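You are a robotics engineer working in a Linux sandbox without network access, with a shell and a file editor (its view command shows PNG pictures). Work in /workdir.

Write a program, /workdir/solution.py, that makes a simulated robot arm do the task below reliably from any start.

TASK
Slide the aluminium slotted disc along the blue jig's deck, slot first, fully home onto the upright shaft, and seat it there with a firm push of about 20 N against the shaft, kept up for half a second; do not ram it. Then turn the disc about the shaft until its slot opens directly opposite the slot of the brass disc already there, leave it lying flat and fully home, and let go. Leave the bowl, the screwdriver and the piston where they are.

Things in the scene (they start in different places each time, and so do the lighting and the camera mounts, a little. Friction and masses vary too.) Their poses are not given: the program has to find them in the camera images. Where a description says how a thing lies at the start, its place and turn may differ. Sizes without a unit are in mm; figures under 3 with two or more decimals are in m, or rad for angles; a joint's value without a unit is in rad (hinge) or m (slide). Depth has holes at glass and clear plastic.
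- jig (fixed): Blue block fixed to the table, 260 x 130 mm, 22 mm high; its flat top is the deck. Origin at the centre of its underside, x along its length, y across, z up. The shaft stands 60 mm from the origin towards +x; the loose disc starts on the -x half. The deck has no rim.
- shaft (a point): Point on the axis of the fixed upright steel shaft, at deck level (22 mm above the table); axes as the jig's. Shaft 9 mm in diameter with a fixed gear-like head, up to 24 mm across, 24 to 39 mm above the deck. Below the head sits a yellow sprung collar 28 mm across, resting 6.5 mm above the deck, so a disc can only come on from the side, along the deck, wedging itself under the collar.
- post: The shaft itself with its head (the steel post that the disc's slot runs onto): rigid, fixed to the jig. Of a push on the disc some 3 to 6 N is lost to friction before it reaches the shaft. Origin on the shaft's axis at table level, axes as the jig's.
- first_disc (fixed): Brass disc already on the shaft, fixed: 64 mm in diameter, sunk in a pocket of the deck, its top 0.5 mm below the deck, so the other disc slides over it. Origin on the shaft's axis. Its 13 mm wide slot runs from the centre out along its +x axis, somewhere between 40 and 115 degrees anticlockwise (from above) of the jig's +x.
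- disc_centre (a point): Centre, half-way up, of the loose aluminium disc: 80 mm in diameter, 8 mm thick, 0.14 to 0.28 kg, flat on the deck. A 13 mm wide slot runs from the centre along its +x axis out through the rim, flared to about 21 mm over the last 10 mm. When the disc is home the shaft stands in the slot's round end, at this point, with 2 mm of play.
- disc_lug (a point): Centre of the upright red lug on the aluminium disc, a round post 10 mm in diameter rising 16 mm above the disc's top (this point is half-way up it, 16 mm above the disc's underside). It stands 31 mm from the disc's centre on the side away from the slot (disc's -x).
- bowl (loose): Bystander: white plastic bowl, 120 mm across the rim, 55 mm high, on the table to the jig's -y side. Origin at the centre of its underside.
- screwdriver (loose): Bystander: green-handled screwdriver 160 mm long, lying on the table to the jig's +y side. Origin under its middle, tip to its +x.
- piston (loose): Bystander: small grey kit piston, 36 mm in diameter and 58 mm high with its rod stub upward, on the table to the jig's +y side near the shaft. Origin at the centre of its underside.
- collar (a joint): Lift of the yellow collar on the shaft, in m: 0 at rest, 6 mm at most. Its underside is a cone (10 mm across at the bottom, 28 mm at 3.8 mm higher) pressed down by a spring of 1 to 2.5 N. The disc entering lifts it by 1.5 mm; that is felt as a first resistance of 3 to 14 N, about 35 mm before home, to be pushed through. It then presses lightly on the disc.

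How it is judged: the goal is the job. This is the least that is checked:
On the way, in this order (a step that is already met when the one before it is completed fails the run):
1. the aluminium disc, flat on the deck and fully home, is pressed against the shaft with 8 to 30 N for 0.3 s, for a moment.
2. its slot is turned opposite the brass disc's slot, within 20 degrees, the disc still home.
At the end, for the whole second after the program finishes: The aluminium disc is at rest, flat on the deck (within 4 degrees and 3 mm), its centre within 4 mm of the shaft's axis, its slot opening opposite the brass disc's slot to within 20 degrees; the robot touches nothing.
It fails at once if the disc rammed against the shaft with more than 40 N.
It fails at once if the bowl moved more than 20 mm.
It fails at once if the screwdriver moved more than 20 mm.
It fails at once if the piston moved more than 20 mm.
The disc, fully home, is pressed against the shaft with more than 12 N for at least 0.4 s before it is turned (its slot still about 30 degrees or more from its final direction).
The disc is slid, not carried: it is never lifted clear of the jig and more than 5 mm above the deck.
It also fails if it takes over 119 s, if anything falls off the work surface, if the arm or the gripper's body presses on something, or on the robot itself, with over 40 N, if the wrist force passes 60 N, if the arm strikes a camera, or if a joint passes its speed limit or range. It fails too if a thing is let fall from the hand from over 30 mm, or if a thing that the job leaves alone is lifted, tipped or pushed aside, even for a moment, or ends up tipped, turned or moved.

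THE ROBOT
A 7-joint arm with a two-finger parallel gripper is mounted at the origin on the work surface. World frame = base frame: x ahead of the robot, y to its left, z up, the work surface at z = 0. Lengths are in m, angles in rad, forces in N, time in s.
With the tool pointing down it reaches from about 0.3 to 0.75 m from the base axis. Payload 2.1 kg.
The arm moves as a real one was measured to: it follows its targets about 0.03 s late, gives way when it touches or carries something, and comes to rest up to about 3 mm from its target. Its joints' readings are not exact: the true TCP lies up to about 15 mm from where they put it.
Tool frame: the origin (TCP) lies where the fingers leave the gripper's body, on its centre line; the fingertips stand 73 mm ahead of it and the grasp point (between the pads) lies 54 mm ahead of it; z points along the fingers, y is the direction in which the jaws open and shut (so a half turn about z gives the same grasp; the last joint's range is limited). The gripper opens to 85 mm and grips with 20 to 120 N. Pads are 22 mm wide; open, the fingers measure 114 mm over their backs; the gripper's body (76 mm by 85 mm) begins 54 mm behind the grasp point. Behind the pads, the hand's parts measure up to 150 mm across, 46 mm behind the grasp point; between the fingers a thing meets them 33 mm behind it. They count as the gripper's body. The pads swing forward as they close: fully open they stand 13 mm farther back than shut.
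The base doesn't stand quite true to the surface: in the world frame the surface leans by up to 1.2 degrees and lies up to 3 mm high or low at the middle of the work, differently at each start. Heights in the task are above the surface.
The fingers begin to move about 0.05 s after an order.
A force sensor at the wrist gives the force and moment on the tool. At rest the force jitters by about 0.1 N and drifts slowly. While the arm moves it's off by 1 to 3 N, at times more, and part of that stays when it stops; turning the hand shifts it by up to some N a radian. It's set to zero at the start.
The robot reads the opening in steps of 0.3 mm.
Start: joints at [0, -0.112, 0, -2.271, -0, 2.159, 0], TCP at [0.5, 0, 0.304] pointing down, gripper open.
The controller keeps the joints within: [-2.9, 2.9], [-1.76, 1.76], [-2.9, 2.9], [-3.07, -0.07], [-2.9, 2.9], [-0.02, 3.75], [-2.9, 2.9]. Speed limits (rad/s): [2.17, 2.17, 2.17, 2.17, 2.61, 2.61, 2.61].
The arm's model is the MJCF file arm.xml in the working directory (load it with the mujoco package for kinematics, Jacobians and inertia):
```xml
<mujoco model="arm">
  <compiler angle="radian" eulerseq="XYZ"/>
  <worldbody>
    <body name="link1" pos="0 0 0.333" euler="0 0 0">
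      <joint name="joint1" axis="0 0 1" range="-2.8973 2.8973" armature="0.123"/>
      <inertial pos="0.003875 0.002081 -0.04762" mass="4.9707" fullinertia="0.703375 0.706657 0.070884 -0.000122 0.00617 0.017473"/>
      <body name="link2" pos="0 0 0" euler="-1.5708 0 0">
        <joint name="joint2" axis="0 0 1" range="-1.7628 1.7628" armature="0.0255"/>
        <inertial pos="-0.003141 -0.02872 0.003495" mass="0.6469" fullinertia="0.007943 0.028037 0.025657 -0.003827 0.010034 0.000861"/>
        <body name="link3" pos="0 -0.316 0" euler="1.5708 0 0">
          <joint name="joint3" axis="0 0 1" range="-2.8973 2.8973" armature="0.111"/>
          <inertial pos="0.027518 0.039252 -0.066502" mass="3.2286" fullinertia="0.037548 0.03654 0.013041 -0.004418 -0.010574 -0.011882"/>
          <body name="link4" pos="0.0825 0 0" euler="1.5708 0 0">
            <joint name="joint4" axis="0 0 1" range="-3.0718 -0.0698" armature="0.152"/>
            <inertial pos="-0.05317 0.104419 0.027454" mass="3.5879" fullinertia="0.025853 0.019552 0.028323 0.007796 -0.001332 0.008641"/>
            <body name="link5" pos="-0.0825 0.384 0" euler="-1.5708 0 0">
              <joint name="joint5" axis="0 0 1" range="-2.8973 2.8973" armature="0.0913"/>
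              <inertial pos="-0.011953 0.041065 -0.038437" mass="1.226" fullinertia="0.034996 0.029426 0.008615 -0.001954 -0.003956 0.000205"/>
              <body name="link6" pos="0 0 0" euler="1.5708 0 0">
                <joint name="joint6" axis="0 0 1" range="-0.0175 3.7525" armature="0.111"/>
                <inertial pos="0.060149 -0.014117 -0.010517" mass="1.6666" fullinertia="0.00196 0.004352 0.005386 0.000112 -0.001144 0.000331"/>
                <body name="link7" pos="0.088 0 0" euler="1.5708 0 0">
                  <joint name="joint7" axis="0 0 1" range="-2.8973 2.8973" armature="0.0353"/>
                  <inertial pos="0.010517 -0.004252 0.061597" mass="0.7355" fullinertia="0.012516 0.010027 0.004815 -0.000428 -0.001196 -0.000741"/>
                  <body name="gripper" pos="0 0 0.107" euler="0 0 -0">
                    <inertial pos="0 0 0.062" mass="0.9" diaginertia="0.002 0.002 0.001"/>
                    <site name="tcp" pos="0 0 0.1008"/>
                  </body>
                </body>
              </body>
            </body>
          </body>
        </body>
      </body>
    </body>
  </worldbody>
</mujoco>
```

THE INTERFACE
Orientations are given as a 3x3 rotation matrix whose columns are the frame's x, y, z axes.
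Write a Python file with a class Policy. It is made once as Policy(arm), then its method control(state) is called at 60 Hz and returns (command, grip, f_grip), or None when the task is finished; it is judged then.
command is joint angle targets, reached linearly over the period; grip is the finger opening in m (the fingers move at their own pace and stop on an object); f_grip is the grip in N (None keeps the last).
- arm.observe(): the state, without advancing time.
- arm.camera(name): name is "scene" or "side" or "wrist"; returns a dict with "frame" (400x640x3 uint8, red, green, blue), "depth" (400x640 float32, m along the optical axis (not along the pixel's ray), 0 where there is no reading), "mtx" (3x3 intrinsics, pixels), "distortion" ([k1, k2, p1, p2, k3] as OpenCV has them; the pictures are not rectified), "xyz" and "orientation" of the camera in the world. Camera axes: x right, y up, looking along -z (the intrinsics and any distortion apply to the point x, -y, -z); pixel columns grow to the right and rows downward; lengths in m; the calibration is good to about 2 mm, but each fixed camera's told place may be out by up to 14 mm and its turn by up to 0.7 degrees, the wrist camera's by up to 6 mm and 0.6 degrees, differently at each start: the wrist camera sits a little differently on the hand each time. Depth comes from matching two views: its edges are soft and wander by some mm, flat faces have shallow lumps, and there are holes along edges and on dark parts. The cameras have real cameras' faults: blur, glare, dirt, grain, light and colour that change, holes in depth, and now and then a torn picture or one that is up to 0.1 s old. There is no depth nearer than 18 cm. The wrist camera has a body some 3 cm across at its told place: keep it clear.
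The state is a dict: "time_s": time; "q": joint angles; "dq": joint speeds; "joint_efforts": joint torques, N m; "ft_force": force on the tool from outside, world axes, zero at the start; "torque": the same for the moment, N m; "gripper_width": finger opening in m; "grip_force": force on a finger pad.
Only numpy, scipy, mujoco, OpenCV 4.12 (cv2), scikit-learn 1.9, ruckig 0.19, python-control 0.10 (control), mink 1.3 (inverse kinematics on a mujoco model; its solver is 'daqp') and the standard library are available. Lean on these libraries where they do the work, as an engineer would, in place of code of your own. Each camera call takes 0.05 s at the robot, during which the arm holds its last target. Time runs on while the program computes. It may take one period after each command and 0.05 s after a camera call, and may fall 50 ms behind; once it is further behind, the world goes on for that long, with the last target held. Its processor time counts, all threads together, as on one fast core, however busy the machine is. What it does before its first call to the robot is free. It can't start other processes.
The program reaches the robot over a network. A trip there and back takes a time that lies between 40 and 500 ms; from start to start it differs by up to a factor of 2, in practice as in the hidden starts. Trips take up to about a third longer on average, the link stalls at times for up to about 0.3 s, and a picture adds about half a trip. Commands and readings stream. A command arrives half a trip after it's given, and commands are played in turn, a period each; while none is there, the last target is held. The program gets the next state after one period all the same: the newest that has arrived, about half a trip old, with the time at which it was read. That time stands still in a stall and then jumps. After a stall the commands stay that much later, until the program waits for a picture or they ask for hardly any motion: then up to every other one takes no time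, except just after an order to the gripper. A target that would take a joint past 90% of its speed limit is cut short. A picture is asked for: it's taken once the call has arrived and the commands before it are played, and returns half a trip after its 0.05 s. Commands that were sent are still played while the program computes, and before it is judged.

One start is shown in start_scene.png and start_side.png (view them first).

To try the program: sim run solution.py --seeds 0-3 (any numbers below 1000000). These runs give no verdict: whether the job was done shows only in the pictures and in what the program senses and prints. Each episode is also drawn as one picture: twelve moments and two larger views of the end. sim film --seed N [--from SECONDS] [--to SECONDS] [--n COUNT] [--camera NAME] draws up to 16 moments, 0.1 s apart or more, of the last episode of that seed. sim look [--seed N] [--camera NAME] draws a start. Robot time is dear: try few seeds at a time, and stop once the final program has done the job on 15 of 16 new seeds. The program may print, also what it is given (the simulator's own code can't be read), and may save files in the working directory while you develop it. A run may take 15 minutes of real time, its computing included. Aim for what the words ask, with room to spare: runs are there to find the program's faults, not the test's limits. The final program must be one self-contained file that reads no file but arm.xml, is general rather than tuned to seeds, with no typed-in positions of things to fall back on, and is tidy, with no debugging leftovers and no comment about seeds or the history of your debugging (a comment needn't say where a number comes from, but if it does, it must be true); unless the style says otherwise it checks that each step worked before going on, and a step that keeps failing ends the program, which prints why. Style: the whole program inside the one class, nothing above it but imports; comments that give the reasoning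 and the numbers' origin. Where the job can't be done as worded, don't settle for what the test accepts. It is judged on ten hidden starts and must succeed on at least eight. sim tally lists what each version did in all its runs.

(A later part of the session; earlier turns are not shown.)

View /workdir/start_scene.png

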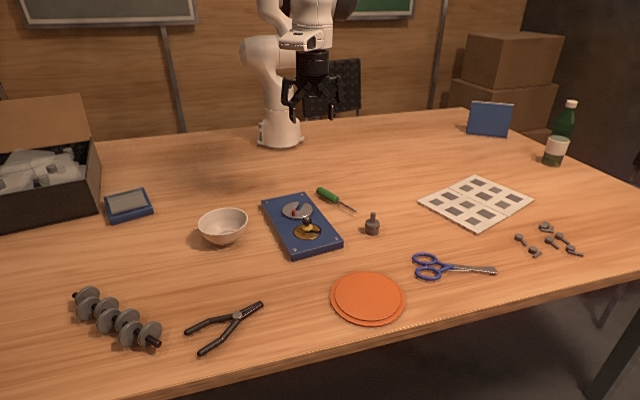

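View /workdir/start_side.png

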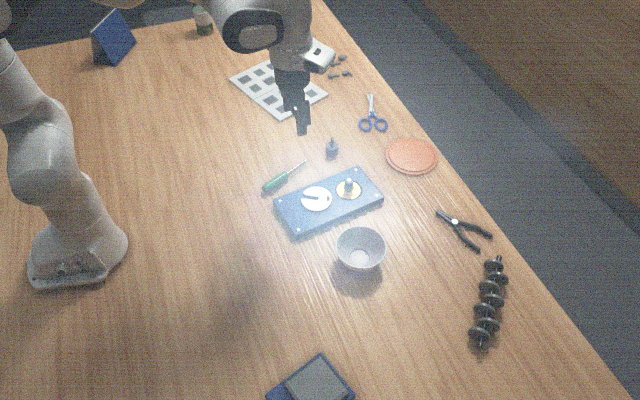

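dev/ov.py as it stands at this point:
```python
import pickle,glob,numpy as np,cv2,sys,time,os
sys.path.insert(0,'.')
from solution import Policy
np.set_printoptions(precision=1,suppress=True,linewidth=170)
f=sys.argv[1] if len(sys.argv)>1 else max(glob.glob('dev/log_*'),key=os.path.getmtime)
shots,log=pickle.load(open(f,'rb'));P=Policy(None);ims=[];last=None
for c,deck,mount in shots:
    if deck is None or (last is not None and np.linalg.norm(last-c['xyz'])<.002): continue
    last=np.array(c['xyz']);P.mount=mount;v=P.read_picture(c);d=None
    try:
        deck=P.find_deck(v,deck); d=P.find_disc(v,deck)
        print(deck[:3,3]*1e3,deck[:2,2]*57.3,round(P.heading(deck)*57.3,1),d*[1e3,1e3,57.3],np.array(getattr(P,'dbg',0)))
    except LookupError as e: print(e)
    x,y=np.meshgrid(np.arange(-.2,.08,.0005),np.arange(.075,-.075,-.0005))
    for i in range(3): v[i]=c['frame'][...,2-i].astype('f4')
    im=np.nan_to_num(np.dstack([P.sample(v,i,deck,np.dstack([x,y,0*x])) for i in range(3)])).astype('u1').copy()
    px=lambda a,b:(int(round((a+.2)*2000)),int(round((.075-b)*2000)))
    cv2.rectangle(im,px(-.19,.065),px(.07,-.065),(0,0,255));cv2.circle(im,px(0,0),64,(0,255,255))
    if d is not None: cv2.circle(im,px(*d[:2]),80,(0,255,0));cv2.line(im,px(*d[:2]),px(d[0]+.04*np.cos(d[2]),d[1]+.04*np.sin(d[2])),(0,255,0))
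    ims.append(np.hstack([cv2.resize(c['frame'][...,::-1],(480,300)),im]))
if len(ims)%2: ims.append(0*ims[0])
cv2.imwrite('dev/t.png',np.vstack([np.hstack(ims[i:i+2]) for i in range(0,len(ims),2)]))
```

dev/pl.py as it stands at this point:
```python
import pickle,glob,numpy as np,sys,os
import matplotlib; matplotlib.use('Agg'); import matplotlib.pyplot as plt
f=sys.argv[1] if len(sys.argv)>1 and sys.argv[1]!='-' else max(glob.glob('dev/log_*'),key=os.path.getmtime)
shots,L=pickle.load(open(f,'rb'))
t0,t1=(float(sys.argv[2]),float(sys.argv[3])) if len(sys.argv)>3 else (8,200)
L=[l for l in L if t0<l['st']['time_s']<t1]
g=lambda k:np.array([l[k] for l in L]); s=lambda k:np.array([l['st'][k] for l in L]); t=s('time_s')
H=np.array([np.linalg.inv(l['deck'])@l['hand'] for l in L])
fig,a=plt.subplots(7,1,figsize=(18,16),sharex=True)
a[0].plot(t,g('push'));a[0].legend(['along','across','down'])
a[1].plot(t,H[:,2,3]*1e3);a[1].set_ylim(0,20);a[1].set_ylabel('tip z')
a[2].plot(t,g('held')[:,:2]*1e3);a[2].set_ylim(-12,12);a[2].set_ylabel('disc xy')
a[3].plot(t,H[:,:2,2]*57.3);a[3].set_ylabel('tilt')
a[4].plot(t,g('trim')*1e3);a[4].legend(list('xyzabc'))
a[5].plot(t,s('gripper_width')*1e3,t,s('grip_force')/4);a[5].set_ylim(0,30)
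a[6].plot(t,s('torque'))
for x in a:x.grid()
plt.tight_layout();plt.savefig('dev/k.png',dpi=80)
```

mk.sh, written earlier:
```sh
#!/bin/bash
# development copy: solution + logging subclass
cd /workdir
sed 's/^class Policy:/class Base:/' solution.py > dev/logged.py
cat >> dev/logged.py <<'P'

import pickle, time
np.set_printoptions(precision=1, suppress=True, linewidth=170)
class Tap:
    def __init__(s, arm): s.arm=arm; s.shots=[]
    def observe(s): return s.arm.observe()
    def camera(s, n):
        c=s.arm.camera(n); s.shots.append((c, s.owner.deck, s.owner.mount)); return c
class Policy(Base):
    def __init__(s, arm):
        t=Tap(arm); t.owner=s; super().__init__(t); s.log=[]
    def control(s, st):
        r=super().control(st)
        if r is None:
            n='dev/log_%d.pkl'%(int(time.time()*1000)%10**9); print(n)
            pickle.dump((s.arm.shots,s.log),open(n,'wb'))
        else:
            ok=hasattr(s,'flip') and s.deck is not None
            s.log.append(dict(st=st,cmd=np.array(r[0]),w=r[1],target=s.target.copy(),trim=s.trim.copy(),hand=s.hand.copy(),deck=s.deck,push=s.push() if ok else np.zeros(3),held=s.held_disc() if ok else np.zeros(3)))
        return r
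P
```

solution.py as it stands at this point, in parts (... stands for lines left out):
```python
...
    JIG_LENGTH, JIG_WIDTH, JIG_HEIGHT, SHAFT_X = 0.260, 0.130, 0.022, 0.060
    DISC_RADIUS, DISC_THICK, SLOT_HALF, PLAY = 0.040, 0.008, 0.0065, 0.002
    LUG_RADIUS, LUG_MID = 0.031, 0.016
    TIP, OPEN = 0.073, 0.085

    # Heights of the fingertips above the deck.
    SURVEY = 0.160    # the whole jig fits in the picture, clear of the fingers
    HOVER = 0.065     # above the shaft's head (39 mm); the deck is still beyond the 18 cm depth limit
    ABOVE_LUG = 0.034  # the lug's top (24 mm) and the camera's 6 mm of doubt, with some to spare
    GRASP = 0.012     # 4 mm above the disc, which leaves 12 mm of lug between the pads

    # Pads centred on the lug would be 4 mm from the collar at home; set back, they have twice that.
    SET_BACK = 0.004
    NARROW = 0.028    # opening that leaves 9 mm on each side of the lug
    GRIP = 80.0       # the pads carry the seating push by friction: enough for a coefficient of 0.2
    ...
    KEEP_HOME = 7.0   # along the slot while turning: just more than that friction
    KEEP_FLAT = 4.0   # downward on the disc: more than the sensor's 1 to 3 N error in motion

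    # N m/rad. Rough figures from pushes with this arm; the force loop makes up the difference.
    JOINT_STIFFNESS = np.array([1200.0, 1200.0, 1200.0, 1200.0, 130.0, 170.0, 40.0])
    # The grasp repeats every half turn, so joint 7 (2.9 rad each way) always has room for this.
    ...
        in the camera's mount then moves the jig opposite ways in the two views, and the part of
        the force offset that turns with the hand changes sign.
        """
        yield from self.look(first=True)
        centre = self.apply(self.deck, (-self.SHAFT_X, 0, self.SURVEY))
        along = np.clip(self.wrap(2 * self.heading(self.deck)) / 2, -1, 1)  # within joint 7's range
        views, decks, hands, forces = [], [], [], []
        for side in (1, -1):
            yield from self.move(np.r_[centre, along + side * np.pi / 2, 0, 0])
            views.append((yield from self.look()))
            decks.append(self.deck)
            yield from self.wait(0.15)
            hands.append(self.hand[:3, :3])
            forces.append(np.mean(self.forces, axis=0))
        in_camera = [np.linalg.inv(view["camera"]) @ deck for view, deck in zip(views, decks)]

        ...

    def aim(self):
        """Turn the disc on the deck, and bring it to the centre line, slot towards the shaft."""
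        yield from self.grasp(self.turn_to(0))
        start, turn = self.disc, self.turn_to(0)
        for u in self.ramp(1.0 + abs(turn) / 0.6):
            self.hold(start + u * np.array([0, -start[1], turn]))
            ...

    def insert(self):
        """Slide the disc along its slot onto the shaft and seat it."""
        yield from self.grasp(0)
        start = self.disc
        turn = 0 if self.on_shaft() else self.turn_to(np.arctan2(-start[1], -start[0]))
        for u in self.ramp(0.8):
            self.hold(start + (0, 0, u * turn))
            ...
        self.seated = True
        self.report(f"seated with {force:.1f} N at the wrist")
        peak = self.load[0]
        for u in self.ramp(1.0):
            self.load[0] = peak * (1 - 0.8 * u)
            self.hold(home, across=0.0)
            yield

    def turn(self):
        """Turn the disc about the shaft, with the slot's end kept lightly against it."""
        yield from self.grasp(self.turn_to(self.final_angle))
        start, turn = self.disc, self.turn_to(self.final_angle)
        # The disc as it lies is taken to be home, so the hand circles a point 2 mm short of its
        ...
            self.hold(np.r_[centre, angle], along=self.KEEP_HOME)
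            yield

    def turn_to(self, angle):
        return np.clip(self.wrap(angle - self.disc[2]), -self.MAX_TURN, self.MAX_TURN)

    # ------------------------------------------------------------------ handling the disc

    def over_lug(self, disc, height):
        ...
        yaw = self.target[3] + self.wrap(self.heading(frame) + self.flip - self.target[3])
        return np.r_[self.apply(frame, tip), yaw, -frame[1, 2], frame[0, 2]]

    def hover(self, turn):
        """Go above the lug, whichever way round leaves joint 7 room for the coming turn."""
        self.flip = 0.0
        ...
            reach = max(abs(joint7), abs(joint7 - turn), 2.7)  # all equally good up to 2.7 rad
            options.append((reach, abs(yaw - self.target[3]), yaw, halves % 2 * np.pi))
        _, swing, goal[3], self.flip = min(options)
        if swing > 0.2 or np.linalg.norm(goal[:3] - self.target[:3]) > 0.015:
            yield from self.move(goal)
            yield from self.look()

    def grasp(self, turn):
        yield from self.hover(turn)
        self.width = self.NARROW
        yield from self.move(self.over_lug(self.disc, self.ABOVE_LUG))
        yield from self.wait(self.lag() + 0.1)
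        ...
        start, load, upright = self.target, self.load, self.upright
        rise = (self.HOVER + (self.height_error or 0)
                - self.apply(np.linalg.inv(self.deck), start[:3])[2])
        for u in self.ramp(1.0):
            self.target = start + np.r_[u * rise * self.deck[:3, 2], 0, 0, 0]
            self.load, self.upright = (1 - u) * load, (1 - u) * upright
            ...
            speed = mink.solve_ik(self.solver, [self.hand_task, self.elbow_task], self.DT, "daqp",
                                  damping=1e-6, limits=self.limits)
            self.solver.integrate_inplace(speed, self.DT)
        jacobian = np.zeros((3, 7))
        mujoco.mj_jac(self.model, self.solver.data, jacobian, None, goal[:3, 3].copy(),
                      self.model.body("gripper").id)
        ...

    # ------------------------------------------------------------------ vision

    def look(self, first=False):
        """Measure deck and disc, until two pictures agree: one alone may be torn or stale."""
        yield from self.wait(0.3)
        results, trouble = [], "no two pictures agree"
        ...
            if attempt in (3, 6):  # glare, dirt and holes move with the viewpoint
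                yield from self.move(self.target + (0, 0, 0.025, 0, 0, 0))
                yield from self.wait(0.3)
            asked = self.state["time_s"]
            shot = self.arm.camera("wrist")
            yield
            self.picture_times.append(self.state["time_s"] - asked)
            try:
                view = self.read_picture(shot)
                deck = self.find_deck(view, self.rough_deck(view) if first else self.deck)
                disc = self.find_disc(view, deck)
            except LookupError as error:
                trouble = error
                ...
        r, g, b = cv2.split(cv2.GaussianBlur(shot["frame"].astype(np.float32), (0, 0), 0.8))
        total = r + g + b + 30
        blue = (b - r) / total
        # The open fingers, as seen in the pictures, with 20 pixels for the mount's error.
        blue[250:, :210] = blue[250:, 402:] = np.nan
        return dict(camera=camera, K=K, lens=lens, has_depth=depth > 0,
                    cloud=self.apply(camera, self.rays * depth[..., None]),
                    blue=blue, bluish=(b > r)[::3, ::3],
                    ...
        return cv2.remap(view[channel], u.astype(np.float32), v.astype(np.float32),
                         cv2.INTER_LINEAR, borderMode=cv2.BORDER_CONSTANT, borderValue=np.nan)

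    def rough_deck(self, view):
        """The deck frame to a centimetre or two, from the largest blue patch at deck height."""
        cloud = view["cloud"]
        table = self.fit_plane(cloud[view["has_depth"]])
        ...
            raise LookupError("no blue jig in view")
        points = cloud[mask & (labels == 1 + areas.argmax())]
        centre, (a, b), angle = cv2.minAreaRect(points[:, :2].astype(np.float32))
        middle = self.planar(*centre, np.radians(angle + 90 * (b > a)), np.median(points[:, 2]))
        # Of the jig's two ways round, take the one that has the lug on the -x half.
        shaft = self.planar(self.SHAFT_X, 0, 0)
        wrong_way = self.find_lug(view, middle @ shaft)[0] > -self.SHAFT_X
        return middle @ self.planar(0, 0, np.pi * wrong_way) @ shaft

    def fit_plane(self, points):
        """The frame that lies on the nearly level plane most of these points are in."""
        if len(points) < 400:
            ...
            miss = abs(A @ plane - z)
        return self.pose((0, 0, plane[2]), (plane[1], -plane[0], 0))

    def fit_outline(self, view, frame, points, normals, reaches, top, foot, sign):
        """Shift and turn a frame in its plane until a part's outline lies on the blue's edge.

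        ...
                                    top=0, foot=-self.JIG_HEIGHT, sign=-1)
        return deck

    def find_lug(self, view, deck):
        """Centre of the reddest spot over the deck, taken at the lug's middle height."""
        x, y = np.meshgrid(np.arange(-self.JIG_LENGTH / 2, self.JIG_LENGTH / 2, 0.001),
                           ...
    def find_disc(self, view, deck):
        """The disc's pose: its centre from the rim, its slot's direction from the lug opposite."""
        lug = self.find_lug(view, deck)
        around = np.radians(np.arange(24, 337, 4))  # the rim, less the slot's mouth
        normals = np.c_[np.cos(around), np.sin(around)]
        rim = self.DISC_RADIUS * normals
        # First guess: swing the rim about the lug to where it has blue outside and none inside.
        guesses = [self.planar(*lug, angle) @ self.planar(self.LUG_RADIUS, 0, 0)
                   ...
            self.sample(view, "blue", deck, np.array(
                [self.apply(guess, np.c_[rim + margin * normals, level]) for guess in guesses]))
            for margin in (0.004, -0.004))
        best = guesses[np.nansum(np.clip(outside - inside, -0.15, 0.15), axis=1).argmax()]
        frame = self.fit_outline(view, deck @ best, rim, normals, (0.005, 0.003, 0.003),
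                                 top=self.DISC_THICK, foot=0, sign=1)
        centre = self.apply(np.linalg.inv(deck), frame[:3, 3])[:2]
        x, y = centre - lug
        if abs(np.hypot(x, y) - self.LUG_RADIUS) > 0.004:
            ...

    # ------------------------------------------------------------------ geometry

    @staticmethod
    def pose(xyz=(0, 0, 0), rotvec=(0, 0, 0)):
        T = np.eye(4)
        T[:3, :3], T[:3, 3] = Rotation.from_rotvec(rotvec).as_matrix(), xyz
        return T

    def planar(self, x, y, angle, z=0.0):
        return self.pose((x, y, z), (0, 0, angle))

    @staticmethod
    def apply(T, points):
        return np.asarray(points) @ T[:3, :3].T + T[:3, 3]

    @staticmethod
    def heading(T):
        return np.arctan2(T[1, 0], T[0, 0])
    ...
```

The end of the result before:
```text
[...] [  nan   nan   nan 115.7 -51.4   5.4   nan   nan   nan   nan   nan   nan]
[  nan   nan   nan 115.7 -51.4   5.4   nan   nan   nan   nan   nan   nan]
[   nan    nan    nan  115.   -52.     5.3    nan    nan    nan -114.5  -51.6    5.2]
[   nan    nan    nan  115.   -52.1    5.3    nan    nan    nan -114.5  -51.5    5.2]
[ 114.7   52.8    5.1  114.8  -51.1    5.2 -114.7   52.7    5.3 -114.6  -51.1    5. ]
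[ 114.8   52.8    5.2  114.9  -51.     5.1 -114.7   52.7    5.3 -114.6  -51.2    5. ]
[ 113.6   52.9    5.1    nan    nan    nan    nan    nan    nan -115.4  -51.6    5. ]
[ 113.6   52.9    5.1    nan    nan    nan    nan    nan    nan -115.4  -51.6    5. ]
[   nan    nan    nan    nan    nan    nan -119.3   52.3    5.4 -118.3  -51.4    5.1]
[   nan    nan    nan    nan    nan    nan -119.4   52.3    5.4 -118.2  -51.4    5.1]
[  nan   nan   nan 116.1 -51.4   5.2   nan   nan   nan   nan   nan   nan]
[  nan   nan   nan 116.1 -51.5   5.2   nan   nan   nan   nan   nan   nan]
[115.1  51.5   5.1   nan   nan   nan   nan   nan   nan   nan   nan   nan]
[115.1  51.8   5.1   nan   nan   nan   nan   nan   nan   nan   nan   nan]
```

```bash
cd /workdir && for i in $(seq 2 17); do sim look --seed $i --camera wrist; done | awk '{print $2}' > dev/l.txt; python - <<'E'
import cv2,numpy as np
I=[cv2.resize(cv2.imread(l.strip()),(480,300)) for l in open('/workdir/dev/l.txt')]
cv2.imwrite('/workdir/dev/t.png',np.vstack([np.hstack(I[i:i+4]) for i in range(0,16,4)]))
E
```

View /workdir/dev/t.png

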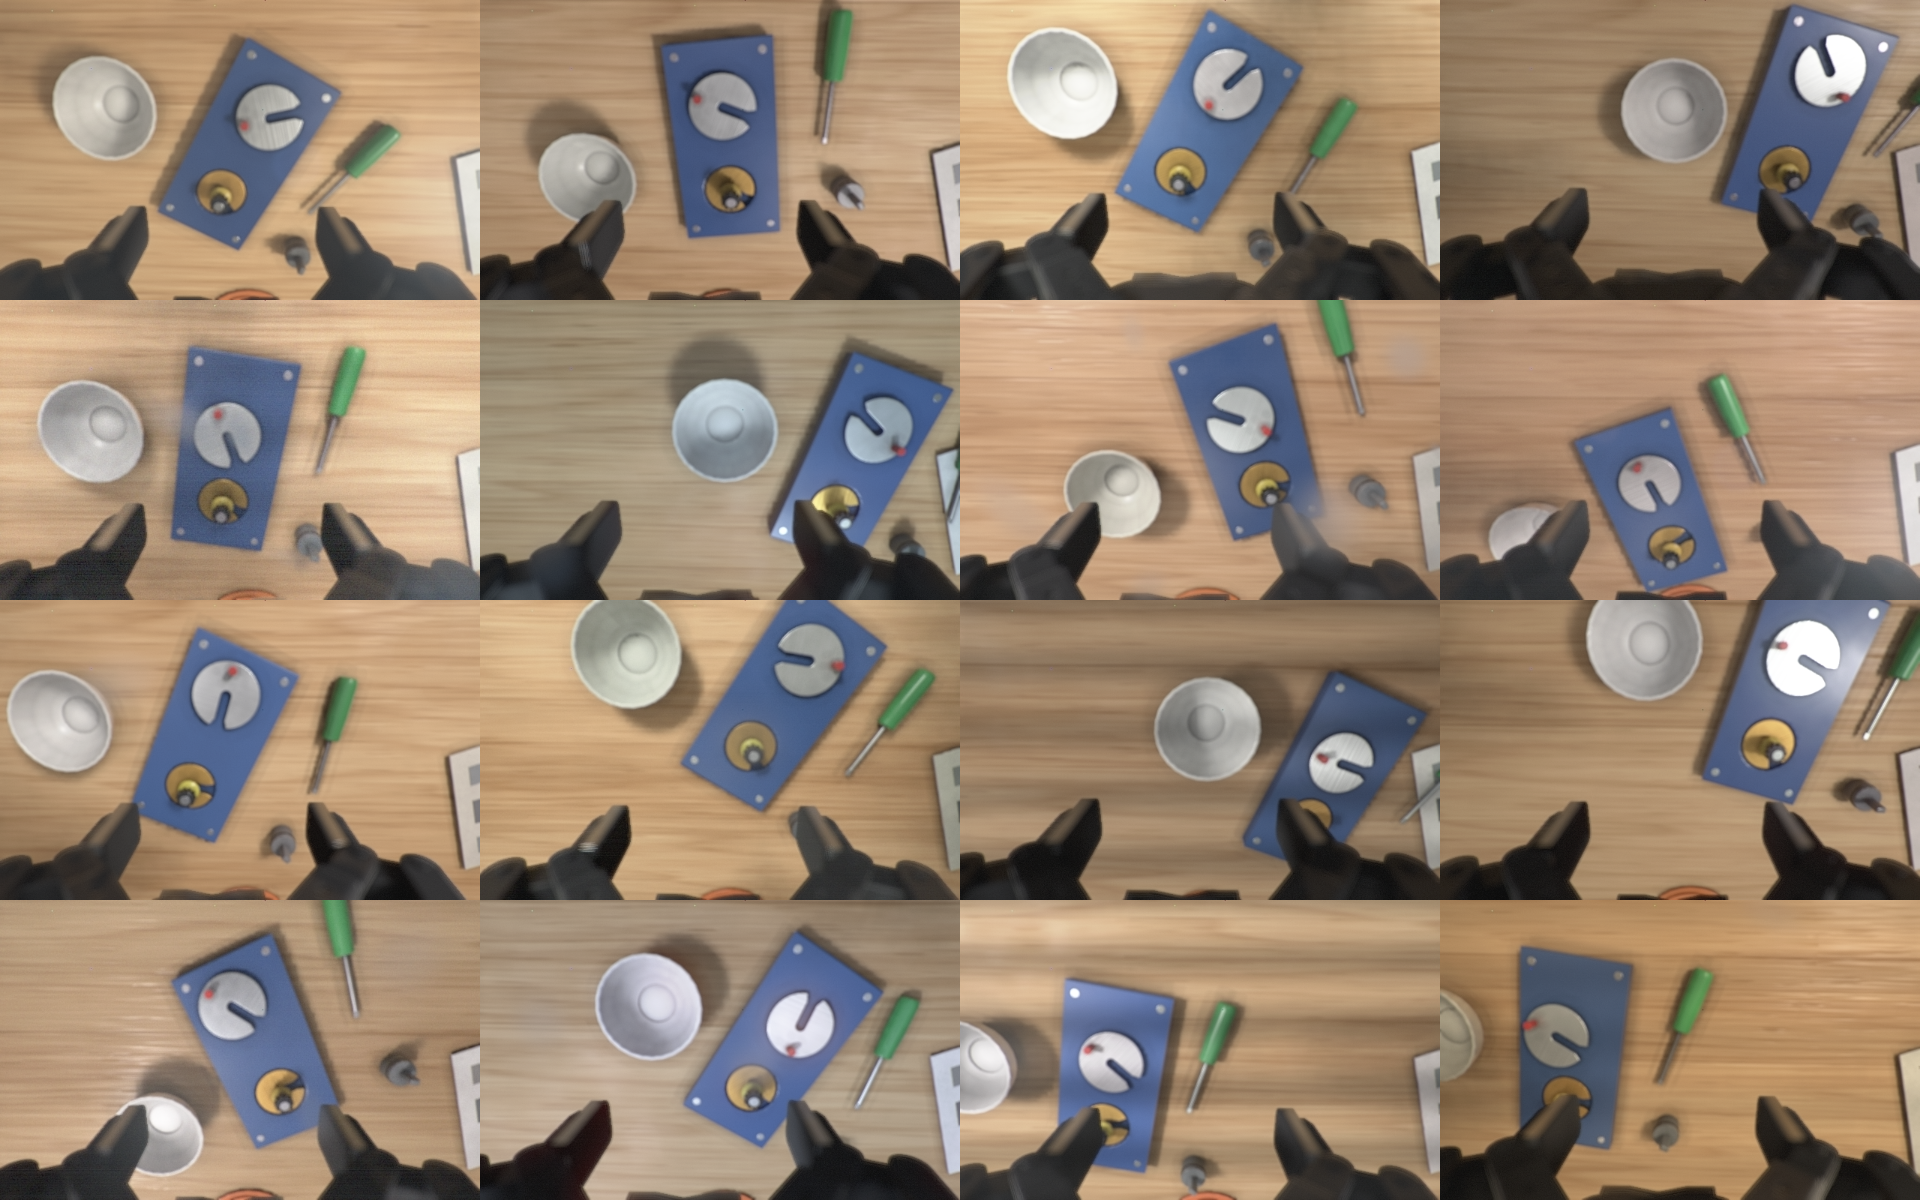

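```bash
cd /workdir && python - <<'E'
s=open('solution.py').read()
def rep(a,b):
    global s
    assert s.count(a)==1,(s.count(a),a)
    s=s.replace(a,b)
def between(a,b,new):
    global s
    i=s.index(a);j=s.index(b,i);s=s[:i]+new+s[j:]
rep('''    TIP, OPEN = 0.073, 0.085
''','''    TIP, OPEN = 0.073, 0.085
    # The four bolt heads in the deck, from the jig's origin, as measured in wrist pictures.
    BOLT_X, BOLT_Y, BOLT_RADIUS = 0.115, 0.052, 0.005
''')
between("    SURVEY = ","\n    # Pads centred",'''    SURVEY = 0.160     # the whole jig fits in the picture, clear of the fingers
    HOVER = 0.080      # over the shaft's head (39 mm), with the deck beyond the 18 cm depth limit
    ABOVE_LUG = 0.034  # the lug's top (24 mm) and the camera's 6 mm of doubt, with some to spare
    GRASP = 0.012      # 4 mm above the disc, which leaves 12 mm of lug between the pads
''')
between("    # N m/rad. Rough","    TRIES =",'''    # The arm gives like a spring in each joint (N m/rad) and one at the flange (N/m, N m/rad).
    # Fitted to its joint torques against its tracking errors, in pushes like the ones made here.
    JOINT_SPRINGS = np.diag([90.0, 155.0, 115.0, 65.0, 65.0, 45.0, 20.0])
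    FLANGE_SPRINGS = np.diag([1300.0, 1300.0, 1300.0, 70.0, 70.0, 70.0])
    # Joint 7 ends at 2.9 rad; joint 1 takes up to 0.1 rad of that as the hand circles the disc.
    WRIST_ROOM = 2.72
''')
between("        jacobian = np.zeros((3, 7))","    def lag(",'''        data, body = self.solver.data, self.model.body("gripper").id
        flange, tips = np.zeros((6, 7)), np.zeros((3, 7))
        mujoco.mj_jacBody(self.model, data, flange[:3], flange[3:], body)
        mujoco.mj_jac(self.model, data, tips, None, goal[:3, 3].copy(), body)
        stiffness = self.JOINT_SPRINGS + flange.T @ self.FLANGE_SPRINGS @ flange
        return self.solver.q + np.linalg.solve(stiffness, tips.T @ self.slot_axes(goal) @ self.load)

''')
# survey
between("        yield from self.look(first=True)","        views, decks",'''        jig = yield from self.glance()
        centre = self.apply(jig, (0, 0, self.SURVEY))
        along = np.clip(self.wrap(2 * self.heading(jig)) / 2, -1, 1)  # within joint 7's range
''')
rep("views.append((yield from self.look()))","views.append((yield from self.look(afresh=True)))")
rep('''    def look(self, first=False):
''','''    def picture(self):
        asked = self.state["time_s"]
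        shot = self.arm.camera("wrist")
        yield
        self.picture_times.append(self.state["time_s"] - asked)
        return self.read_picture(shot)

    def glance(self):
        """Roughly where the jig is, from the start pose, where the fingers may hide part of it."""
        for _ in range(self.TRIES):
            try:
                return self.spot_jig((yield from self.picture()))
            except LookupError:
                yield from self.move(self.target + (0, 0, 0.04, 0, 0, 0))  # for a wider view
                yield from self.wait(0.3)
        raise LookupError("the jig is not in view")

    def look(self, afresh=False):
''')
between('''            asked = self.state["time_s"]
            shot''',"                disc = self.find_disc",'''            view = yield from self.picture()
            try:
                deck = self.first_deck(view) if afresh else self.find_deck(view, self.deck)
''')
rep('''    def rough_deck(self, view):
        """The deck frame to a centimetre or two, from the largest blue patch at deck height."""''','''    def spot_jig(self, view):
        """The deck's middle and its long axis, from the largest blue patch at the deck's height."""''')
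between("        middle = self.planar(*centre","    def fit_plane(",'''        return self.planar(*centre, np.radians(angle + 90 * (b > a)), np.median(points[:, 2]))

    def first_deck(self, view):
        """The deck frame with no earlier one to go by: the loose disc marks the jig's -x half."""
        deck = self.find_deck(view, self.spot_jig(view) @ self.planar(self.SHAFT_X, 0, 0))
        if self.find_disc(view, deck)[0] > -self.SHAFT_X:
            deck = self.find_deck(view, deck @ self.planar(-2 * self.SHAFT_X, 0, np.pi))
        return deck

''')
rep('''        # The open fingers, as seen in the pictures, with 20 pixels for the mount's error.
        blue[250:, :210] = blue[250:, 402:] = np.nan
''','''        # Where the open fingers and the palm show in the pictures, with room for the mount's error.
        blue[245:, :210] = blue[245:, 400:] = blue[355:] = np.nan
''')
between("    def fit_outline(","    def find_lug(",'''    def fit_outline(self, view, frame, points, normals, heights, reaches):
        """Shift and turn a frame in its plane until an outline lies on the edge of the blue.

        The normals point to the blue side. The edge is sought within each reach in turn, as the
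        steepest rise over 3 mm, about the blur's width. What no edge in view pins down is left.
        """
        for reach in reaches:
            along = np.arange(-reach - 0.0015, reach + 0.0016, 0.00025)
            lines = np.empty((len(points), len(along), 3))
            lines[..., :2] = points[:, None] + along[:, None] * normals[:, None]
            lines[..., 2] = np.reshape(heights, (-1, 1))
            blue = self.sample(view, "blue", frame, lines)
            seen = np.isfinite(blue).all(axis=1)
            if seen.sum() < 12:
                raise LookupError("an outline is mostly out of view")
            rise = blue[seen, 12:] - blue[seen, :-12]
            offset = along[6:-6][rise.argmax(axis=1)]
            clear = rise.max(axis=1) > 0.02
            p, n = points[seen], normals[seen]
            A = np.c_[n, p[:, 0] * n[:, 1] - p[:, 1] * n[:, 0]]
            weight = clear.astype(float)
            for scale in np.geomspace(reach, 0.001, 6):  # ever less patience with stray edges
                step = np.linalg.lstsq(A * weight[:, None], offset * weight, rcond=1e-4)[0]
                miss = A @ step - offset
                weight = clear / (1 + (miss / scale) ** 2)
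            frame = frame @ self.planar(*step)
        if np.mean(clear & (abs(miss) < 0.002)) < 0.65:
            raise LookupError("an outline does not match the picture")
        return frame

    def facing(self, view, frame, points, outward):
        """How far the camera stands out in front of the wall under each point of an outline."""
        eye = self.apply(np.linalg.inv(frame), view["camera"][:3, 3])
        return np.sum((eye[:2] - points) * outward, axis=1)

    def find_deck(self, view, deck):
        """Refine the deck frame: height and lean from depth, the rest from its edges and bolts."""
        middle = np.array([-self.SHAFT_X, 0])
        half = np.array([self.JIG_LENGTH, self.JIG_WIDTH]) / 2
        outward = np.repeat([(1, 0), (-1, 0), (0, 1), (0, -1)], 40, axis=0)
        spread = np.tile(np.linspace(-0.92, 0.92, 40), 4)[:, None]
        edges = middle + (outward + spread * outward[:, ::-1]) * half
        # A side wall in view is blue too, and smears its edge: 10 mm in front, by about 1 mm.
        sharp = self.facing(view, deck, edges, outward) < 0.010
        edges, inward = edges[sharp], -outward[sharp]
        spokes = self.circle(np.arange(0, 360, 20))
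        bolts = np.vstack([middle + (i * self.BOLT_X, j * self.BOLT_Y) + self.BOLT_RADIUS * spokes
                           for i in (1, -1) for j in (1, -1)])
        cloud = view["cloud"][view["has_depth"]]
        for points, normals, reaches in (
                (edges, inward, (0.015, 0.006)),
                (np.vstack([edges, bolts]), np.vstack([inward] + 4 * [spokes]), (0.005, 0.004, 0.003))):
            p = self.apply(np.linalg.inv(deck), cloud)
            on_jig = (abs(p[:, :2] - middle) < half - 0.005).all(axis=1)
            off_pocket = np.linalg.norm(p[:, :2], axis=1) > self.DISC_RADIUS
            deck = deck @ self.fit_plane(p[on_jig & off_pocket])
            deck = self.fit_outline(view, deck, points, normals, 0.0, reaches)
        return deck

''')
rep('''        around = np.radians(np.arange(24, 337, 4))  # the rim, less the slot's mouth
        normals = np.c_[np.cos(around), np.sin(around)]
''','''        normals = self.circle(np.arange(24, 337, 4))  # the rim, less the slot's mouth
''')
between("        best = guesses[","        centre = self.apply(np.linalg.inv(deck), frame",'''        frame = deck @ guesses[np.nansum(np.clip(outside - inside, -0.15, 0.15), axis=1).argmax()]
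        # Against the deck, the rim's edge is its foot on the camera's side and its top elsewhere.
        heights = np.where(self.facing(view, frame, rim, normals) > 0, 0, self.DISC_THICK)
        frame = self.fit_outline(view, frame, rim, normals, heights, (0.005, 0.003, 0.003))
''')
rep('''    @staticmethod
    def heading(''','''    @staticmethod
    def circle(degrees):
        return np.c_[np.cos(np.radians(degrees)), np.sin(np.radians(degrees))]

    @staticmethod
    def heading(''')
# joint 7 room
rep('''        yield from self.grasp(self.turn_to(0))
''','''        yield from self.grasp(0)
''')
rep('''        yield from self.grasp(0)
        start = self.disc
''','''        yield from self.grasp(self.disc[2])
        start = self.disc
''')
rep("self.grasp(self.turn_to(self.final_angle))","self.grasp(self.final_angle)")
between("    def turn_to(","    # ------------------------------------------------------------------ handling","")
between("    def hover(self, turn):","        if swing >",'''    def wrist_angle(self, yaw):
        """Joint 7 for this yaw of the hand, with the arm stretched towards the disc."""
        x, y, _ = self.apply(self.deck, (*self.disc[:2], 0))
        return np.arctan2(y, x) - yaw

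    def turn_to(self, angle):
        """The turn that brings the held disc's slot to this angle, as far as joint 7 allows."""
        wrist = self.wrist_angle(self.target[3])
        return np.clip(self.wrap(angle - self.disc[2]),
                       wrist - self.WRIST_ROOM, wrist + self.WRIST_ROOM)

    def hover(self, angle):
        """Go above the lug, the way round that best lets joint 7 turn the slot to this angle."""
        self.flip = 0.0
        goal = self.over_lug(self.disc, self.HOVER)
        turn = self.wrap(angle - self.disc[2])
        options = []
        for halves in range(-2, 3):
            yaw = goal[3] + halves * np.pi
            if abs(self.wrist_angle(yaw)) < self.WRIST_ROOM:
                shortfall = max(abs(self.wrist_angle(yaw + turn)) - self.WRIST_ROOM, 0)
                options.append((shortfall, abs(yaw - self.target[3]), yaw, halves % 2 * np.pi))
        _, swing, goal[3], self.flip = min(options)
''')
rep('''    def grasp(self, turn):
        yield from self.hover(turn)
''','''    def grasp(self, angle):
        """Take the lug, ready to turn the slot to this angle."""
        yield from self.hover(angle)
''')
rep("        for u in self.ramp(1.0):\n            self.target = start + np.r_","        for u in self.ramp(1.1):\n            self.target = start + np.r_")
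open('solution.py','w').write(s)
E
for f in dev/log_216079155.pkl dev/log_216545063.pkl; do python dev/ov.py $f; done;  dev/mk.sh && sim run dev/logged.py --seeds 15; python dev/pl.py - 15 120; python dev/ov.py
```

View /workdir/dev/k.png

View /workdir/dev/t.png

```text
[652.8 -33.2  16.9] [ 1.4 -0.5] -33.6 [-117.    -1.    -8.7] 0
[652.1 -29.8  19.5] [ 1.  -0.9] -33.3 [-118.9   -1.3   -9.6] 0
[649.3 -36.5  18.5] [ 2.  -1.2] -33.5 [-118.3   -3.1   -8.5] 0
[651.4 -35.6  17.3] [ 1.5 -0.9] -33.6 [-116.    -2.9   -9.5] 0
[651.4 -35.8  17.4] [ 1.5 -0.8] -33.6 [-115.7    1.6    2.2] 0
[653.6 -34.6  19.9] [ 1.4 -1.1] -33.6 [1.6 0.3 3.3] 0
[622.1  72.2  16.2] [ 2.4 -0.5] 30.7 [-126.     6.3 -106.6] 0
[617.9  62.6  15.9] [ 2.4 -0. ] 30.7 [-127.2    5.5 -109.9] 0
an outline is mostly out of view
an outline is mostly out of view
[624.8  67.8  16.5] [ 2.4 -0.2] 30.6 [-0.8  0.3 -1.2] 0
[622.   66.4  16.7] [ 2.4 -0.2] 31.2 [  -2.2   -2.  -106.4] 0
seed 15: ran (60.43 s, 0.45 s of it while the program computed)
  peaks (forces smoothed over 0.04 s; joint_speed as a share of its limit): {'wrist_N': 24.17, 'joint_speed': 0.75}
  printed:
      6.8 s  the slot must end at -110.1 deg
     26.6 s  after aim: disc at (-105.9, 0.7) mm from the shaft, slot at -1.0 deg
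     41.4 s  seated with 23.4 N at the wrist
     45.7 s  after insert: disc at (2.0, -0.0) mm from the shaft, slot at 1.0 deg
     59.0 s  after turn: disc at (-0.6, -1.7) mm from the shaft, slot at -107.2 deg
     59.0 s  done: the disc is seated, home and opposite the brass disc's slot
    dev/log_217029750.pkl 13 pics; lag 0.35 dz -0.004821135232967625 mount [4.4 2.1 0.6]
seed 15 drawn, picture: /workdir/pics/film_6_15.png
1 run
[579.4  54.6  17.8] [ 1.8 -0.7] -31.7 [-102.5    1.  -171.5] 0
[586.7  50.5  17.7] [ 1.2 -1. ] -31.8 [-103.1    1.7 -170. ] 0
[585.6  49.5  16.2] [ 1.3 -0.8] -31.7 [-105.9    0.7   -1.1] 0
[585.9  52.   18.3] [ 1.3 -1.1] -31.7 [ 2.1 -0.   1. ] 0
[586.9  52.4  19.6] [ 1.2 -1.2] -31.7 [  -0.6   -1.7 -107.2] 0
```

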